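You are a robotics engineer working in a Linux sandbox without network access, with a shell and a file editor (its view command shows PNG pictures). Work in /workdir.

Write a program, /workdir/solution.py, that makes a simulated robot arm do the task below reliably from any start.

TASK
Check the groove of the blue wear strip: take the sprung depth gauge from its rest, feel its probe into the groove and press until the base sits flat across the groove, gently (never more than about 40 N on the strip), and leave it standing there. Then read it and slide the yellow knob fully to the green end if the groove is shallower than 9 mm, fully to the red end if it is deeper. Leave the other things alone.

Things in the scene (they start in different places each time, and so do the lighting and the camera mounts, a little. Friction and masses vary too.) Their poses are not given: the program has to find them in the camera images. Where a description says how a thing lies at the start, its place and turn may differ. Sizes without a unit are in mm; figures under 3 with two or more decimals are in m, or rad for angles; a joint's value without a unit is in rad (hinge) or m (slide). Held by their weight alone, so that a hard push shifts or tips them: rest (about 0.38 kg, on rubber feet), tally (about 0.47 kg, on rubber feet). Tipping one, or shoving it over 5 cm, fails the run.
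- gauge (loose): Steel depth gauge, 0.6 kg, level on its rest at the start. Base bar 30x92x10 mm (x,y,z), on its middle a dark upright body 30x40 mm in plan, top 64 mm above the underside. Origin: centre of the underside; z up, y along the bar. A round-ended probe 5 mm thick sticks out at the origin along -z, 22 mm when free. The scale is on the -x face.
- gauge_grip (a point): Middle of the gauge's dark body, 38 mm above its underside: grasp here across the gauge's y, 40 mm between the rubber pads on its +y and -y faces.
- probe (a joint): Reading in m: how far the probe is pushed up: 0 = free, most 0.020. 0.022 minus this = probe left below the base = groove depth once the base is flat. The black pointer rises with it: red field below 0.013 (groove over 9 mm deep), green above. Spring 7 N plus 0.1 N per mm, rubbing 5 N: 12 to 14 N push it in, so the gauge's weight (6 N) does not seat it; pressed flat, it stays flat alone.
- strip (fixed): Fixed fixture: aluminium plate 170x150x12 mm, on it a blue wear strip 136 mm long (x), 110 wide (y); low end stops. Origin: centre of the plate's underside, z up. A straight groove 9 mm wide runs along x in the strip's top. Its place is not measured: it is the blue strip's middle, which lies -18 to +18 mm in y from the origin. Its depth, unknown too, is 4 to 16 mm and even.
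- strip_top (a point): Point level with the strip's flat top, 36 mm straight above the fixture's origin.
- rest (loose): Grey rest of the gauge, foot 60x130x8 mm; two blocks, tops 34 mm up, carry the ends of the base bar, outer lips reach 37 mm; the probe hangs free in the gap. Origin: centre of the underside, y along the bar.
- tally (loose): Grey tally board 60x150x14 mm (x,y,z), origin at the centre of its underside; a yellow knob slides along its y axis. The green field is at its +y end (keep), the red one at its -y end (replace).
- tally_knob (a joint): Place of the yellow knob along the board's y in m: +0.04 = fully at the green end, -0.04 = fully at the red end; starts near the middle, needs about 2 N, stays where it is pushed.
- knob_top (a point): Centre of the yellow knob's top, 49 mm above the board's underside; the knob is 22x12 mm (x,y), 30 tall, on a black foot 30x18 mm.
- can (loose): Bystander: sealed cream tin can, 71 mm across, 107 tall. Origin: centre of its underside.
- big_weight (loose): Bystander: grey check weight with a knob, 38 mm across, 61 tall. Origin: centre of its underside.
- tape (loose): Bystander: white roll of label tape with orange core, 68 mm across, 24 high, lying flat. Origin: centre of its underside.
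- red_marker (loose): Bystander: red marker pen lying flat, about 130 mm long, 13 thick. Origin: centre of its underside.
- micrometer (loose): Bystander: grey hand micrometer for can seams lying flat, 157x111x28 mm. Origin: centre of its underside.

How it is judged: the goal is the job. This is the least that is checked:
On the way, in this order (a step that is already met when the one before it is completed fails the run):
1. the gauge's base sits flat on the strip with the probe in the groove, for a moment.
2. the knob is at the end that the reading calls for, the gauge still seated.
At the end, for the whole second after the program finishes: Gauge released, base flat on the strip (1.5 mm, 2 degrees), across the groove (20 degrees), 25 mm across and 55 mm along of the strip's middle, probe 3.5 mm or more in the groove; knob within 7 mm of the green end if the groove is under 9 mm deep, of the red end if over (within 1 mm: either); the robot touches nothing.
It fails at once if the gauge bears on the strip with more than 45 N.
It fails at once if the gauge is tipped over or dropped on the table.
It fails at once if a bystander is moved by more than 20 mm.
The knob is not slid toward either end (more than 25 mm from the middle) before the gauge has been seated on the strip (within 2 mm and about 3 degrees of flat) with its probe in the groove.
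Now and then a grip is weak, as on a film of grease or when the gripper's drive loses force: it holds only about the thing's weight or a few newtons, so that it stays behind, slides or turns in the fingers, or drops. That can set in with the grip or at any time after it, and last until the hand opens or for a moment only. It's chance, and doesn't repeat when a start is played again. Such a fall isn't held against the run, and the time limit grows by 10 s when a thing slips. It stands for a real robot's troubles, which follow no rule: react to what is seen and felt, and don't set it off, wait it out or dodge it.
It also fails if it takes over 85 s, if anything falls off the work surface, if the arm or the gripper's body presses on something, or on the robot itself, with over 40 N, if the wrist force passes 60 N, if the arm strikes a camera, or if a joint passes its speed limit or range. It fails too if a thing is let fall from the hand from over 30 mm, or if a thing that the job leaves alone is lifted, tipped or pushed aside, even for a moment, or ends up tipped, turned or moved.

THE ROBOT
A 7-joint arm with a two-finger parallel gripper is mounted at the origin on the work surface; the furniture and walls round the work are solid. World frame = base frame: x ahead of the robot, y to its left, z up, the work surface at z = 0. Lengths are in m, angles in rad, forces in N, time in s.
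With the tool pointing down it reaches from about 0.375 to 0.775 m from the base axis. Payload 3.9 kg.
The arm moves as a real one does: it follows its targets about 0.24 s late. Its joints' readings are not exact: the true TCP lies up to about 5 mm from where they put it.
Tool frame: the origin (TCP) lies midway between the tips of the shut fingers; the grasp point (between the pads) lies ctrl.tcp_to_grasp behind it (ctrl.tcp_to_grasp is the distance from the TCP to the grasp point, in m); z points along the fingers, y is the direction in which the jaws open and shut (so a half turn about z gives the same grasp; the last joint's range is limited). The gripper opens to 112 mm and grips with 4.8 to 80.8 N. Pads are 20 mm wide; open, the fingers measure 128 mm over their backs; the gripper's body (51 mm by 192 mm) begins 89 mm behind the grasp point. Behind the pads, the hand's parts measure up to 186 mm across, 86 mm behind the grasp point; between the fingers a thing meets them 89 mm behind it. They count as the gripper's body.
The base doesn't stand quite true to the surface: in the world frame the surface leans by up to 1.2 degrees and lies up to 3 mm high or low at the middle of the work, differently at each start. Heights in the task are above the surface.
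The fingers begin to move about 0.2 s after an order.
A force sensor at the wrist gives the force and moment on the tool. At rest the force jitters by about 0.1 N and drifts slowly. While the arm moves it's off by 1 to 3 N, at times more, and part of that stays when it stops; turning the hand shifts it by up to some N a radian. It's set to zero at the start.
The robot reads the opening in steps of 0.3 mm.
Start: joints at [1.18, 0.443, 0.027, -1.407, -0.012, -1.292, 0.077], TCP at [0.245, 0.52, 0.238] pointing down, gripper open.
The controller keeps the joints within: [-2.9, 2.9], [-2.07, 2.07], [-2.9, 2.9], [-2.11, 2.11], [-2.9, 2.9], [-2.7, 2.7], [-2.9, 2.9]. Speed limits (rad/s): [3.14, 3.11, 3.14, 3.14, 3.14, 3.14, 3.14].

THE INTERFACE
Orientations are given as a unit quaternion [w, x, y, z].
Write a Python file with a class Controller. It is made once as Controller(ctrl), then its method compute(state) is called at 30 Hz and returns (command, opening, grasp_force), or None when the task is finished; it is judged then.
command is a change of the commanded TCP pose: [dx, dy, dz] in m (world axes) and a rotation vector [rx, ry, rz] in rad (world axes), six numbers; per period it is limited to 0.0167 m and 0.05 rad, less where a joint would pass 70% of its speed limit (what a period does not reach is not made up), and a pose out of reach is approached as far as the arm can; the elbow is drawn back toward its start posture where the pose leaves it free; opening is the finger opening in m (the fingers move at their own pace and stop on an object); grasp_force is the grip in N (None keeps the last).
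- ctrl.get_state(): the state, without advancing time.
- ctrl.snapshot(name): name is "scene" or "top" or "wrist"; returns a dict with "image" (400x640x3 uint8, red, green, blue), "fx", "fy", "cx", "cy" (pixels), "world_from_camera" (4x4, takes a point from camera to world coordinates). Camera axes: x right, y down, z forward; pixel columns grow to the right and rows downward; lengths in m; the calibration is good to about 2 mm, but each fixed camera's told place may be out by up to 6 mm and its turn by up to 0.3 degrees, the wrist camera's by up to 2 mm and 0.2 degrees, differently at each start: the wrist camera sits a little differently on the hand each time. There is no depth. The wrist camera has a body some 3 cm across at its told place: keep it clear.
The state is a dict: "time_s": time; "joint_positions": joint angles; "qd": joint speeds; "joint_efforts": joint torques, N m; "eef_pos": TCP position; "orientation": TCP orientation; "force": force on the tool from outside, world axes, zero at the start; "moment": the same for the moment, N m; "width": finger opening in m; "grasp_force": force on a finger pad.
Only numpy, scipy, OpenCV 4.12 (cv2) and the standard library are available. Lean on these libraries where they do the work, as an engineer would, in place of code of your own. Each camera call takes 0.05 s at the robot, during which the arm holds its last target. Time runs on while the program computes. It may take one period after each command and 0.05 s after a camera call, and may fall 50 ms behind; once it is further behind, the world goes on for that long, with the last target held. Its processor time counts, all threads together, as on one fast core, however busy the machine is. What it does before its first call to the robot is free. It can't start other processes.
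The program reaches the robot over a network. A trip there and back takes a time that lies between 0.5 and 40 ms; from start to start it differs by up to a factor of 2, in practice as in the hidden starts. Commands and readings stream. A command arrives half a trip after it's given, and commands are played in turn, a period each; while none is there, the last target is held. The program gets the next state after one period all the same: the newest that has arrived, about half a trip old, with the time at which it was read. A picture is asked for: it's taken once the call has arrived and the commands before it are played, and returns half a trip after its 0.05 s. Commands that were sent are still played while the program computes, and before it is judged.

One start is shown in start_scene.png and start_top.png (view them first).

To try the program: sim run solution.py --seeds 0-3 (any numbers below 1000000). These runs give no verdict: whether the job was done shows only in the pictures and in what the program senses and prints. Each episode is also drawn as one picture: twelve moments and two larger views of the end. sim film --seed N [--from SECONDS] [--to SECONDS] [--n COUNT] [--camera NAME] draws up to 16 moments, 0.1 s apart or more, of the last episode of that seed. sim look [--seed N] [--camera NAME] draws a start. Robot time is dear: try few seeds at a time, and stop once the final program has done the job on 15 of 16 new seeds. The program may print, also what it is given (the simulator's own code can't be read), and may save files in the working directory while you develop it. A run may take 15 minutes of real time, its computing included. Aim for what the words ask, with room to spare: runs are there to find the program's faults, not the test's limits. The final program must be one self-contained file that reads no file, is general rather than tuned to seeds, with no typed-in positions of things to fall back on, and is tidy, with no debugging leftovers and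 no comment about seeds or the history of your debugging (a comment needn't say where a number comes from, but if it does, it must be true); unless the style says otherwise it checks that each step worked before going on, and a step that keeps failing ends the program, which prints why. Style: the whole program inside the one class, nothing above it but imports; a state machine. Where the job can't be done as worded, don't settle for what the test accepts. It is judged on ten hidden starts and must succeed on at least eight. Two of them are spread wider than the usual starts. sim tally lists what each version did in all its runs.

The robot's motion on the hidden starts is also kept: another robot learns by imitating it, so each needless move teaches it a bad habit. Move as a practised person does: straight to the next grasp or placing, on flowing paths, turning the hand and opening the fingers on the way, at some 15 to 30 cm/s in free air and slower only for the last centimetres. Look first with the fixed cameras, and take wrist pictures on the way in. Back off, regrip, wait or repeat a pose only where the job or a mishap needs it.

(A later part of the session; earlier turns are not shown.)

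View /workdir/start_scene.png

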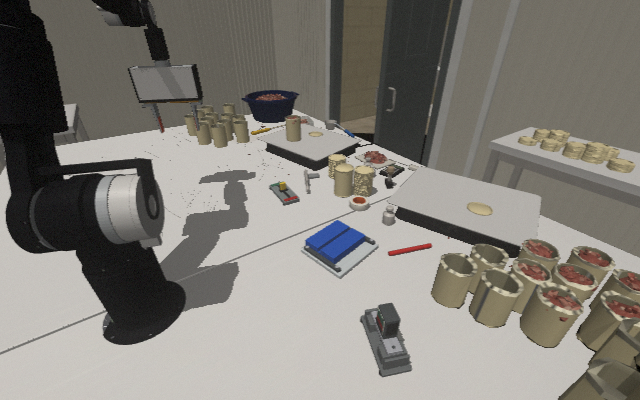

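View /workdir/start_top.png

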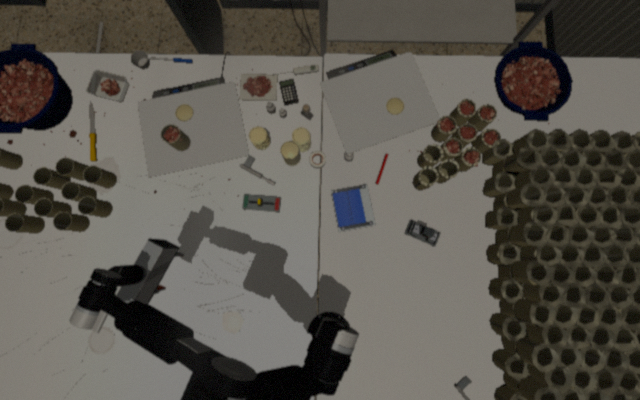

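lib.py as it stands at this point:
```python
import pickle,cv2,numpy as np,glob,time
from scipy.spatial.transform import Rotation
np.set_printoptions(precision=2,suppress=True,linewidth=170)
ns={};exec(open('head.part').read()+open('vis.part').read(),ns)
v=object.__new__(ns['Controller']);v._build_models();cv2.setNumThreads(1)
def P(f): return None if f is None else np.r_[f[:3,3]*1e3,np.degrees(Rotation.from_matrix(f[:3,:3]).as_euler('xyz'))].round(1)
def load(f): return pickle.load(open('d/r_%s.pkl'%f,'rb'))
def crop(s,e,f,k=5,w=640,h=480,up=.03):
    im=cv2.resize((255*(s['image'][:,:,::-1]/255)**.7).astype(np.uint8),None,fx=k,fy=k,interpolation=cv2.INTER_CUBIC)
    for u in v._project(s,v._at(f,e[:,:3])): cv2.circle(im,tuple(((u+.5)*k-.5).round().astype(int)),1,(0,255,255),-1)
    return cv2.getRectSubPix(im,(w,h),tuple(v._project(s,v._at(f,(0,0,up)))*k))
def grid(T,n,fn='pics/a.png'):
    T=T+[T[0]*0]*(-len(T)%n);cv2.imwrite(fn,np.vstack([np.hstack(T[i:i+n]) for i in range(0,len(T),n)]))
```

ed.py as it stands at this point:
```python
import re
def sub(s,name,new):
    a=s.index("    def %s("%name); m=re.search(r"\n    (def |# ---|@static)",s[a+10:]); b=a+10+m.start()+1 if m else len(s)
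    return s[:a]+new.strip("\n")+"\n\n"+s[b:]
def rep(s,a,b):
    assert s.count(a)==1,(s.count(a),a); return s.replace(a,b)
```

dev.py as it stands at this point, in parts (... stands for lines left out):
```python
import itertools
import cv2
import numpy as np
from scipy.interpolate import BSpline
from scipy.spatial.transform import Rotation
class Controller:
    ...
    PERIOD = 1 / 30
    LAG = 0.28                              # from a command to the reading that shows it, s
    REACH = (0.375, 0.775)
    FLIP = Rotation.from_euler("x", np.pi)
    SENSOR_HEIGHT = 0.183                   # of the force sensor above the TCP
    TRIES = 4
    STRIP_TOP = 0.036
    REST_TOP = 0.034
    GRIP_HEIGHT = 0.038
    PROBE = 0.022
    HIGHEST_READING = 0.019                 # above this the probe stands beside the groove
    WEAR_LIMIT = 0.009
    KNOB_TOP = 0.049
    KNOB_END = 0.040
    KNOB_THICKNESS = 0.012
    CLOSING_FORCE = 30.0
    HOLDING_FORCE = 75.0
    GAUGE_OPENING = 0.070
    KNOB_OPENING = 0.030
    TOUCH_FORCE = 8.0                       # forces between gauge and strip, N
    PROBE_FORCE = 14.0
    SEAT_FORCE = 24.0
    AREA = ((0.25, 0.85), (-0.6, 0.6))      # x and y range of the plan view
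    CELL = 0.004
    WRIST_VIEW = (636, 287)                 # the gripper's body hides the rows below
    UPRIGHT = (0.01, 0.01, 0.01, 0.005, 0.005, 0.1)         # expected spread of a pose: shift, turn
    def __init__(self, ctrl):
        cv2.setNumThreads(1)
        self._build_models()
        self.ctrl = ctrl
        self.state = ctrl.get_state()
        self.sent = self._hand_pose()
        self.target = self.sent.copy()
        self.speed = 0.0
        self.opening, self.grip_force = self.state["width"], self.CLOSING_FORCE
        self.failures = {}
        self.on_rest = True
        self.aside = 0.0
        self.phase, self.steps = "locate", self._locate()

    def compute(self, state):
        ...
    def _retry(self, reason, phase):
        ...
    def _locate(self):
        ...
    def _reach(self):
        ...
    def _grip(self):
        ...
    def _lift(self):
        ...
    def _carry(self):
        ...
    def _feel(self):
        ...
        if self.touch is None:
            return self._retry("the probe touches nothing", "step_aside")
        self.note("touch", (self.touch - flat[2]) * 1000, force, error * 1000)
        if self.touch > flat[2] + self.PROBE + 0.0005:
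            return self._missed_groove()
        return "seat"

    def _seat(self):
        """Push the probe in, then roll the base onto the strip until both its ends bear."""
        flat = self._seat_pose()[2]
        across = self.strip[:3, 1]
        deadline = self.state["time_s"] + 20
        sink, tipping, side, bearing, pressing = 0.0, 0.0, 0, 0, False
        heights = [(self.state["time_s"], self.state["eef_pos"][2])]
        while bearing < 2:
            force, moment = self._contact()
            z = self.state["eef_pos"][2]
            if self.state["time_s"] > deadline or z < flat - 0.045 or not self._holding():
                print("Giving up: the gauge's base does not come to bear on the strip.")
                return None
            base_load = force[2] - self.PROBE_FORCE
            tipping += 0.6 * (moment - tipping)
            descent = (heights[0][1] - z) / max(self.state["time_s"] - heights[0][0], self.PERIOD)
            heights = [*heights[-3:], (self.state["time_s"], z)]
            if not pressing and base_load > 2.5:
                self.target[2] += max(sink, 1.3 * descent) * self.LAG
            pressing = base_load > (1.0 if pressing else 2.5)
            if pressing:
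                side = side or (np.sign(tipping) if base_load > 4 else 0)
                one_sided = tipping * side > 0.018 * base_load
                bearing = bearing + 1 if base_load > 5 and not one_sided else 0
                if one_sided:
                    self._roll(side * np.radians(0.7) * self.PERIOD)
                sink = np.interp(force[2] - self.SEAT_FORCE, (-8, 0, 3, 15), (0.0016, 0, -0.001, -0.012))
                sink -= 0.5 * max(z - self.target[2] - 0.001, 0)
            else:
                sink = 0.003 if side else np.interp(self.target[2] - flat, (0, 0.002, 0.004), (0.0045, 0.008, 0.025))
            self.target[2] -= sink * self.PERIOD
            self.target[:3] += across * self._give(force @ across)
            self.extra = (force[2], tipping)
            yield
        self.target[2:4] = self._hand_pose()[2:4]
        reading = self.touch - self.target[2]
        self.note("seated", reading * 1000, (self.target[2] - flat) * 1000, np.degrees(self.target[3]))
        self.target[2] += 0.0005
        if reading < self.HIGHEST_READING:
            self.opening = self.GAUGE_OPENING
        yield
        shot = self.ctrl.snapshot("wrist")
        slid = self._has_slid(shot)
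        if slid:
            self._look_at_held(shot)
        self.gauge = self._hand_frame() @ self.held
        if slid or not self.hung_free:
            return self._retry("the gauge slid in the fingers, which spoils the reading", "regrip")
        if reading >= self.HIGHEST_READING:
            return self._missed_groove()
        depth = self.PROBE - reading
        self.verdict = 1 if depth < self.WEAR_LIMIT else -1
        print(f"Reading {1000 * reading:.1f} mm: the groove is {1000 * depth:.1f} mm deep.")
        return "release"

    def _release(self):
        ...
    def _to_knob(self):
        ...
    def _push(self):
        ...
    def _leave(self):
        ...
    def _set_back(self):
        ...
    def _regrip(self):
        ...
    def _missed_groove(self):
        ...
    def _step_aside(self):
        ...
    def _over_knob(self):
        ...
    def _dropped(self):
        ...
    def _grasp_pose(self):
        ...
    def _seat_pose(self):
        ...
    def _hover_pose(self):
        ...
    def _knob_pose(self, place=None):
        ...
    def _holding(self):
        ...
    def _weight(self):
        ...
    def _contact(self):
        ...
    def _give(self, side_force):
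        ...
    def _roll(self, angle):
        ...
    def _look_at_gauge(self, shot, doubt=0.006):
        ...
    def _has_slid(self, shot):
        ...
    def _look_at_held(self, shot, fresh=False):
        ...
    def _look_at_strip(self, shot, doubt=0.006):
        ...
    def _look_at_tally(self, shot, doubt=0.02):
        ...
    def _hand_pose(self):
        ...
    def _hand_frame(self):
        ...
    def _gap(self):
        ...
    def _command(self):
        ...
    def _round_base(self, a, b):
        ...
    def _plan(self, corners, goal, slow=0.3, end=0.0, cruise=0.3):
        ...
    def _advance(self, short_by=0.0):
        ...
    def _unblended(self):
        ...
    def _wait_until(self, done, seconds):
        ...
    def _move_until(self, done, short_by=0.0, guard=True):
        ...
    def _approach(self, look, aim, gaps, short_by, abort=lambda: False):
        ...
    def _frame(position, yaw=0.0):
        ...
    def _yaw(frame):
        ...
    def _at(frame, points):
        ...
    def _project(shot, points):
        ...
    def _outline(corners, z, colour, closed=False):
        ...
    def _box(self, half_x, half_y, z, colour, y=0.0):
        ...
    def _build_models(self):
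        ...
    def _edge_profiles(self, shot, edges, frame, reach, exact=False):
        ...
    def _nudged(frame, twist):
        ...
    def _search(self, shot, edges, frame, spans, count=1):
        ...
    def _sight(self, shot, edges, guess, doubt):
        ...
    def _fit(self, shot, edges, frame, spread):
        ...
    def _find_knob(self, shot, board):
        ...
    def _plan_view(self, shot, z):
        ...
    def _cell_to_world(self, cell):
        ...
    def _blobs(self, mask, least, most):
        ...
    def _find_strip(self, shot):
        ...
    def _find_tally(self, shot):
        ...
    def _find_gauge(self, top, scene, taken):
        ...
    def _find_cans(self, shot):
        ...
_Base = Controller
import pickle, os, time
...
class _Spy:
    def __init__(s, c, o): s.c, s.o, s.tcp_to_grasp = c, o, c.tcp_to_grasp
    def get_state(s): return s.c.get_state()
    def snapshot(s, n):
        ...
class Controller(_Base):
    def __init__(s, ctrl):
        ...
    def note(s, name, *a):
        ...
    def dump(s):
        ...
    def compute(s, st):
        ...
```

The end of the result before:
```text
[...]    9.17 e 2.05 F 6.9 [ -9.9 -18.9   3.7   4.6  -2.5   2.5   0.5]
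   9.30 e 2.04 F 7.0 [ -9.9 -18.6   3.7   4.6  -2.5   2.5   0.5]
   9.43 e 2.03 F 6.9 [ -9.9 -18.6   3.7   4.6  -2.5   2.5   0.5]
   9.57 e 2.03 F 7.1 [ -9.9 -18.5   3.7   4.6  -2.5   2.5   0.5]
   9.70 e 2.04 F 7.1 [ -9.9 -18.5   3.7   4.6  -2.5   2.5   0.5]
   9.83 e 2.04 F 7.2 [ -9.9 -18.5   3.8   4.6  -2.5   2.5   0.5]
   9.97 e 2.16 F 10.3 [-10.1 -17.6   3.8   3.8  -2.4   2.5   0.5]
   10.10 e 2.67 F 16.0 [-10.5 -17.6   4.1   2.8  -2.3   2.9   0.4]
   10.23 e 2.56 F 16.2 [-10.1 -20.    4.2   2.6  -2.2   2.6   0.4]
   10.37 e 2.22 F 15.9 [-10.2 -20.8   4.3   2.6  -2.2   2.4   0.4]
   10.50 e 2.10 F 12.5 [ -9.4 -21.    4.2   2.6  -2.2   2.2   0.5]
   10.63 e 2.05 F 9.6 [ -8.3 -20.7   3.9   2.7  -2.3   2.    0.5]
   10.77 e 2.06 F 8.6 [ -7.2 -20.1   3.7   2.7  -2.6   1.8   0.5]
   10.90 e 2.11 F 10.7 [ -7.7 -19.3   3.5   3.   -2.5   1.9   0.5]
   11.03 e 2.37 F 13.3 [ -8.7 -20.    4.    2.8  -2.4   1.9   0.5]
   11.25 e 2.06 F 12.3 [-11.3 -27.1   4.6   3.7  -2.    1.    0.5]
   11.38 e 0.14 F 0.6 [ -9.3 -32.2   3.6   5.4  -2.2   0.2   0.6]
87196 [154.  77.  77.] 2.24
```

```bash
cd /workdir; python3 - <<'E'
from lib import *
for f in ('95519','73352','88540','98130'):
    log,shots,notes=load(f)
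    ph=np.array([l[2] or '' for l in log]);i=np.where(ph=='seat')[0]
    F=np.array([l[0]['force'][2] for l in log]);k0=[k for k in i if F[k]>10][0]
    q0=log[k0][0]['joint_positions'];print(f,q0)
    for k in range(k0-9,min(k0+24,i[-1]+9),2): print('  %.2f F %5.1f'%(log[k][0]['time_s'],F[k]),(log[k][0]['joint_positions']-q0)*1e3,'cz %.1f'%(log[k][1][2]*1e3))
E
```

```text
95519 [-0.02  0.6  -0.08 -1.68  0.06 -0.86 -0.28]
  8.37 F   7.1 [ 5.02 -0.38 -7.32  2.9   5.18 -3.85 -4.25] cz 59.7
  8.43 F   7.5 [ 3.85 -0.25 -5.61  2.18  3.99 -2.86 -3.28] cz 59.4
  8.50 F   7.3 [ 2.71 -0.14 -3.95  1.51  2.82 -1.96 -2.31] cz 59.1
  8.57 F   7.5 [ 1.61 -0.06 -2.34  0.85  1.67 -1.11 -1.37] cz 58.8
  8.63 F   7.9 [ 0.53  0.01 -0.76  0.22  0.55 -0.3  -0.45] cz 58.5
  8.70 F  13.5 [-0.51 -0.02  0.72 -0.05 -0.53  0.01  0.41] cz 60.0
  8.77 F  18.1 [-1.49 -0.07  2.1  -0.08 -1.53 -0.1   1.25] cz 60.0
  8.83 F  22.6 [-2.44 -0.11  3.45 -0.05 -2.52 -0.23  2.05] cz 60.2
  8.90 F  28.9 [-3.53 -0.17  4.84 -0.02 -3.37 -0.4   2.7 ] cz 60.6
  8.97 F  37.0 [-4.76 -0.25  6.3   0.02 -4.06 -0.6   3.16] cz 61.4
  9.03 F  41.2 [-6.14 -0.3   7.81  0.16 -4.86 -0.48  3.47] cz 62.2
  9.10 F  47.3 [-7.58 -0.37  9.4   0.27 -5.53 -0.86  3.69] cz 63.0
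  9.17 F  39.8 [-9.06 -0.69 11.09  0.17 -6.15 -1.2   3.92] cz 61.9
  9.31 F  32.3 [-11.75  -1.17  14.34   0.09  -7.83  -1.85   5.05] cz 61.9
  9.38 F  32.3 [-11.9   -1.21  14.98   0.06  -8.95  -1.9    6.16] cz 61.9
  9.44 F  -0.7 [-12.03  -0.94  15.78  -0.87  -9.64  -1.33   7.19] cz 61.9
  9.51 F   0.6 [-12.45  -0.94  16.9   -2.08 -10.52  -1.28   8.15] cz 64.6
73352 [ 0.09  0.59 -0.08 -1.68  0.06 -0.88 -0.2 ]
  7.73 F   7.2 [ 4.64 -0.35 -6.76  2.74  4.67 -3.57 -3.85] cz 67.2
  7.80 F   7.3 [ 3.57 -0.27 -5.19  2.09  3.59 -2.72 -2.96] cz 66.9
  7.87 F   7.6 [ 2.51 -0.19 -3.66  1.46  2.53 -1.91 -2.09] cz 66.6
  7.93 F   7.6 [ 1.49 -0.11 -2.16  0.85  1.5  -1.12 -1.24] cz 66.3
  8.00 F   7.5 [ 0.49 -0.03 -0.71  0.26  0.49 -0.35 -0.41] cz 66.0
  8.07 F  14.5 [-0.45 -0.05  0.67 -0.05 -0.51 -0.02  0.42] cz 67.5
  8.13 F  20.2 [-1.3  -0.11  1.9  -0.02 -1.47 -0.18  1.2 ] cz 69.6
  8.28 F  27.2 [-3.09 -0.19  4.47  0.11 -3.92 -0.15  3.07] cz 69.6
  8.35 F  30.6 [-3.62 -0.22  5.32  0.13 -4.73 -0.24  3.78] cz 69.6
  8.42 F   1.6 [-4.27 -0.02  6.35 -0.58 -5.49  0.45  4.26] cz 69.6
  8.48 F   0.1 [-5.09  0.1   7.52 -1.   -6.34  0.42  5.09] cz 72.3
88540 [ 0.27  0.64 -0.04 -1.6   0.03 -0.9   0.29]
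  9.67 F   6.9 [ 3.27 -0.6  -4.97  2.09  3.78 -3.06 -3.01] cz 60.5
  9.73 F   7.0 [ 2.51 -0.45 -3.82  1.57  2.93 -2.35 -2.33] cz 60.2
  9.80 F   7.1 [ 1.77 -0.3  -2.69  1.06  2.1  -1.66 -1.67] cz 59.9
  9.87 F   7.2 [ 1.04 -0.15 -1.58  0.56  1.29 -0.97 -1.02] cz 59.6
  9.93 F   9.0 [ 0.33  0.   -0.5   0.08  0.5  -0.33 -0.39] cz 59.3
  10.00 F  11.2 [-0.32 -0.01  0.48 -0.03 -0.49  0.22  0.33] cz 60.4
  10.07 F  14.6 [-0.93 -0.05  1.42 -0.13 -1.33  0.41  1.  ] cz 60.4
  10.13 F  17.1 [-1.49 -0.08  2.35 -0.16 -2.17  0.36  1.68] cz 60.4
  10.20 F  16.1 [-1.98 -0.07  3.19 -0.13 -3.25  0.56  2.4 ] cz 60.4
  10.27 F  16.3 [-2.31 -0.07  3.92 -0.13 -4.3   0.67  3.37] cz 60.4
  10.33 F  16.2 [-2.45 -0.07  4.57 -0.15 -5.42  0.64  4.48] cz 60.4
  10.40 F  15.4 [-2.47 -0.06  5.14 -0.17 -6.6   0.6   5.68] cz 60.4
  10.47 F  14.7 [-2.46 -0.05  5.67 -0.2  -7.76  0.58  6.94] cz 60.4
  10.53 F  11.1 [-2.48 -0.02  6.19 -0.17 -9.13  0.8   8.16] cz 60.4
  10.60 F  10.0 [ -2.48  -0.01   6.72  -0.19 -10.35   0.82   9.47] cz 60.3
  10.67 F   9.3 [ -2.48   0.     7.23  -0.2  -11.48   0.79  10.79] cz 60.2
  10.73 F   8.7 [ -2.48   0.01   7.72  -0.22 -12.56   0.77  12.12] cz 60.0
98130 [ 0.18  0.58 -0.05 -1.71  0.03 -0.86  0.24]
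  9.37 F   7.6 [ 1.86 -1.23 -2.73  1.53  1.84 -2.93 -1.55] cz 62.7
  9.43 F   7.5 [ 1.43 -0.93 -2.09  1.14  1.44 -2.2  -1.2 ] cz 62.4
  9.50 F   7.9 [ 0.99 -0.64 -1.47  0.75  1.02 -1.48 -0.86] cz 62.1
  9.57 F   7.8 [ 0.58 -0.34 -0.86  0.37  0.63 -0.78 -0.53] cz 61.8
  9.63 F   9.1 [ 0.17 -0.04 -0.27  0.    0.24 -0.08 -0.21] cz 61.5
  9.70 F  13.5 [-0.17 -0.01  0.27 -0.01 -0.23 -0.04  0.17] cz 62.8
  9.77 F  15.5 [-0.5  -0.03  0.73 -0.   -0.61 -0.11  0.48] cz 65.2
  9.91 F  19.8 [-1.19 -0.07  1.71  0.01 -1.37 -0.24  1.06] cz 65.2
  9.97 F  21.4 [-1.51 -0.09  2.11  0.01 -1.6  -0.3   1.24] cz 65.2
  10.04 F  -0.3 [-1.97  0.09  2.54 -0.29 -2.17  0.33  1.28] cz 65.2
  10.11 F   0.8 [-2.63  0.08  2.92 -0.24 -2.74  0.42  1.58] cz 67.9
```

```bash
cd /workdir; python3 - <<'E'
from ed import *
s=open('head.part').read()
s=sub(s,'_seat','''
    def _seat(self):
        """Push the probe in until the base bears on the strip.

        The arm is too stiff and too late to hold a force, so the last millimetres are pressed with a
        light grip: it gives way before the strip is overloaded, and lets the base settle flat.
        """
        flat = self._seat_pose()[2]
        across = self.strip[:3, 1]
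        deadline = self.state["time_s"] + 20
        landed = None
        while True:
            force, tipping = self._contact()
            z = self.state["eef_pos"][2]
            if self.state["time_s"] > deadline or z < flat - 0.045 or not self._holding():
                print("Giving up: the gauge's base does not come to bear on the strip.")
                return None
            base_load = force[2] - self.PROBE_FORCE
            if base_load > 2.5:
                landed = landed or z
                if force[2] > 30 or z < landed - 0.002:
                    break
            if z < flat + 0.010:
                self.grip_force = self.pressing_force
            self.target[2] -= np.interp(self.target[2] - flat, (0, 0.002, 0.004), (0.0045, 0.008, 0.025)) * self.PERIOD
            self.target[:3] += across * self._give(force @ across)
            self.extra = (force[2], tipping)
            yield
        reading = self.touch - landed
        self.note("seated", reading * 1000, (landed - flat) * 1000, (landed - z) * 1000)
        self.target[2] = z + 0.002
        self.opening = self.GAUGE_OPENING
        yield
        self._has_slid(self.ctrl.snapshot("wrist"))
        for _ in range(15):
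            yield
''')
s=rep(s,"        self.aside = 0.0\n","        self.aside = 0.0\n        self.pressing_force = 12.0\n")
open('exp.part','w').write(s)
E
cat exp.part vis.part hook.part > dev.py; sim run dev.py --seeds 8,14,16,1 | grep "seed\|seat\|pkl"; for f in 95519 73352 88540 33525; do python3 - $f <<'E'
from lib import *
import sys
log,shots,notes=load(sys.argv[1]);print()
i=[k for k,l in enumerate(log) if l[2]=='seat']
k0=([k for k in i if log[k][4][0]>16]+[i[-1]-40])[0]
for k in [*range(i[0],k0-3,5),*range(k0-3,i[-1]-4,2)][:34]:
    st,sent,ph,op,ex=log[k];print('%.2f cz %.2f z %.2f'%(st['time_s'],sent[2]*1e3,st['eef_pos'][2]*1e3),st['force'].round(1),np.array(ex),round(st['grasp_force'],1))
E
done
```

```text
seed 8: ran (10.83 s)
    8.90 seat seated 12.72 0.91 0.15
    8.93 seat slid? 0.49 0.93
    /workdir/d/r_95519.pkl
seed 14: ran (10.42 s, 0.05 s of it while the program computed)
    8.48 seat seated 13.18 0.66 0.59
    8.52 seat slid? 0.66 0.71
    /workdir/d/r_73352.pkl
seed 16: ran (12.27 s, 0.05 s of it while the program computed)
    10.33 seat seated 7.0 -0.03 0.7
    10.37 seat slid? 0.81 0.87
    /workdir/d/r_88540.pkl
seed 1: ran (11.73 s)
    9.79 seat seated 15.39 -0.56 0.49
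    9.82 seat slid? 0.33 0.9
    /workdir/d/r_33525.pkl
seed 1 drawn, picture: /workdir/pics/film_44_1.png
seed 8 drawn, picture: /workdir/pics/film_44_8.png
seed 14 drawn, picture: /workdir/pics/film_44_14.png
seed 16 drawn, picture: /workdir/pics/film_44_16.png

7.67 cz 66.21 z 74.13 [-1.2  1.2  4.2] [10.07  0.11] 74.9
7.83 cz 62.74 z 71.20 [-2.6  1.7  7.2] [13.12  0.2 ] 74.9
8.00 cz 61.51 z 67.39 [-2.   1.6  7.4] [13.22  0.18] 12.0
8.17 cz 60.61 z 64.88 [-2.3  1.2  7.5] [13.39  0.25] 12.0
8.33 cz 59.86 z 63.47 [-1.8  1.5  7.6] [13.51  0.21] 12.0
8.50 cz 59.11 z 62.52 [-2.3  1.8  7.3] [13.22  0.14] 12.0
8.63 cz 58.51 z 61.87 [-2.2  1.7  7.9] [13.82  0.16] 12.0
8.70 cz 58.21 z 61.59 [-2.2  2.2 10.1] [15.94  0.1 ] 12.0
8.77 cz 57.91 z 61.52 [-4.1  3.2 17.1] [22.94  0.  ] 12.0
8.83 cz 57.61 z 61.47 [-5.5  3.9 22.2] [28.07  0.06] 12.0
8.90 cz 63.39 z 61.39 [-5.7  4.2 24.6] [29.77  0.1 ] 12.0
9.04 cz 63.39 z 61.11 [-5.   3.9 23.6] [29.77  0.1 ] 12.0
9.11 cz 63.39 z 61.06 [-5.7  4.  24.8] [29.77  0.1 ] 12.0
9.18 cz 63.39 z 60.78 [0.4 0.2 1.6] [29.77  0.1 ] 0.0
9.24 cz 63.39 z 60.60 [-0.2  0.7 -0. ] [29.77  0.1 ] 0.0
9.31 cz 63.39 z 60.54 [-0.6  0.6 -0.4] [29.77  0.1 ] 0.0

7.02 cz 74.23 z 82.26 [-1.4  1.   6.2] [12.06  0.11] 74.7
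7.18 cz 70.74 z 79.25 [-2.   0.7  6.7] [12.57  0.27] 74.7
7.35 cz 69.50 z 75.50 [-1.6  0.9  7.3] [13.2   0.08] 11.9
7.52 cz 68.61 z 72.99 [-1.6  0.8  6.9] [12.8   0.11] 11.9
7.68 cz 67.86 z 71.58 [-1.6  0.8  7.2] [13.03  0.11] 11.9
7.85 cz 67.11 z 70.62 [-1.7  0.8  7.5] [13.34  0.12] 11.9
8.02 cz 66.36 z 69.83 [-1.3  1.1  7.7] [13.56  0.06] 11.9
8.05 cz 66.21 z 69.68 [-1.3  1.   7.4] [13.26  0.09] 11.9
8.12 cz 65.91 z 69.37 [-1.6  1.1  8.3] [14.2   0.09] 12.0
8.18 cz 65.61 z 69.24 [-2.7  2.2 13.1] [18.96 -0.14] 12.0
8.25 cz 65.31 z 69.13 [-3.8  2.5 16.8] [22.63 -0.14] 12.0
8.32 cz 65.01 z 68.99 [-3.9  2.9 18.2] [24.03 -0.15] 12.0
8.38 cz 64.71 z 68.88 [-5.2  3.1 23.4] [29.28 -0.05] 12.0
8.45 cz 64.41 z 68.77 [-5.   2.7 23.5] [29.35 -0.03] 12.0
8.52 cz 70.70 z 68.60 [-4.9  3.  23.8] [29.35 -0.03] 12.0
8.67 cz 70.70 z 68.36 [-5.5  3.  24.6] [29.35 -0.03] 12.0
8.73 cz 70.70 z 67.99 [ 0.5  0.5 -2. ] [29.35 -0.03] 0.0
8.80 cz 70.70 z 67.95 [-0.2  0.2  0. ] [29.35 -0.03] 0.0
8.87 cz 70.70 z 67.93 [0.2 0.3 0.4] [29.35 -0.03] 0.0

8.70 cz 65.47 z 69.91 [-1.4  0.3  3.5] [9.3  0.03] 74.9
8.87 cz 64.08 z 68.84 [-2.1 -0.2  6.6] [12.42  0.03] 12.0
9.03 cz 63.14 z 67.25 [-2.4  0.3  6.8] [12.61 -0.07] 12.0
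9.20 cz 62.38 z 66.03 [-2.7 -0.   6.7] [12.54  0.  ] 12.0
9.37 cz 61.63 z 65.11 [-2.6  0.1  7.1] [12.93 -0.02] 12.0
9.53 cz 60.88 z 64.32 [-2.8  0.2  7. ] [12.84 -0.05] 12.0
9.70 cz 60.13 z 63.56 [-3.3  0.1  7.2] [13.03 -0.  ] 12.0
9.73 cz 59.98 z 63.41 [-3.2  0.2  7. ] [12.86 -0.02] 12.0
9.80 cz 59.68 z 63.11 [-3.   0.3  7.7] [13.53 -0.05] 12.0
9.87 cz 59.38 z 62.99 [-3.8  0.6 11.7] [17.55 -0.17] 12.0
9.93 cz 59.08 z 62.91 [-3.9  0.6 13.6] [19.42 -0.23] 12.0
10.00 cz 58.78 z 62.83 [-4.5  1.  15.6] [21.39 -0.27] 12.0
10.07 cz 58.48 z 62.70 [-4.6  0.9 15.9] [21.76 -0.26] 12.0
10.13 cz 58.18 z 62.55 [-4.3  1.2 16.5] [22.37 -0.37] 12.1
10.20 cz 57.88 z 62.42 [-4.5  1.3 17.7] [23.56 -0.31] 12.1
10.27 cz 57.58 z 62.34 [-5.2  1.4 21. ] [26.84 -0.25] 12.0
10.33 cz 64.29 z 62.29 [-6.3  1.3 24.4] [28.03 -0.16] 12.0
10.48 cz 64.29 z 62.06 [-5.7  1.4 23.2] [28.03 -0.16] 12.0
10.55 cz 64.29 z 62.04 [-6.3  1.3 23.8] [28.03 -0.16] 12.0
10.62 cz 64.29 z 61.77 [1.1 0.2 1.7] [28.03 -0.16] 0.0
10.68 cz 64.29 z 61.62 [-0.3  0.1  0. ] [28.03 -0.16] 0.0
10.75 cz 64.29 z 61.59 [-0.4  0.  -0.3] [28.03 -0.16] 0.0

8.12 cz 68.92 z 77.12 [-1.5  0.7  6.7] [12.42 -0.03] 75.0
8.29 cz 65.05 z 73.78 [-3.5  1.   7.4] [13.1  -0.04] 75.0
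8.46 cz 63.62 z 69.77 [-2.8  1.   7. ] [12.69 -0.02] 12.0
8.62 cz 62.67 z 66.94 [-2.8  1.3  7.5] [13.15 -0.08] 12.0
8.79 cz 61.91 z 65.37 [-2.9  1.2  7.6] [13.28 -0.05] 12.0
8.96 cz 61.16 z 64.35 [-3.4  1.2  7.7] [13.41 -0.03] 12.0
9.12 cz 60.41 z 63.53 [-3.4  1.1  7.9] [13.63 -0.  ] 12.0
9.29 cz 59.66 z 62.76 [-3.2  1.5  8. ] [13.66 -0.1 ] 12.0
9.39 cz 59.21 z 62.31 [-3.4  1.2  7.8] [13.55 -0.02] 12.0
9.46 cz 58.91 z 62.03 [-3.6  1.6  9.8] [15.48 -0.1 ] 12.0
9.53 cz 58.61 z 61.93 [-4.6  1.9 14.6] [20.29 -0.22] 12.0
9.59 cz 58.31 z 61.85 [-4.6  2.6 17. ] [22.71 -0.33] 12.0
9.66 cz 58.01 z 61.68 [-5.2  2.4 18.1] [23.77 -0.25] 12.0
9.72 cz 57.71 z 61.56 [-5.1  2.  20.9] [26.64 -0.27] 12.0
9.79 cz 63.49 z 61.49 [-6.4  2.4 24.9] [28.66 -0.26] 12.0
9.94 cz 63.49 z 61.26 [-7.1  2.8 25.4] [28.66 -0.26] 12.0
10.01 cz 63.49 z 61.25 [-7.9  2.8 27.3] [28.66 -0.26] 12.0
10.07 cz 63.49 z 61.03 [1.6 0.3 1.1] [28.66 -0.26] 0.0
10.14 cz 63.49 z 60.93 [-1.1 -0.4 -0.3] [28.66 -0.26] 0.0
10.21 cz 63.49 z 60.91 [-0.2 -0.   0.3] [28.66 -0.26] 0.0
```

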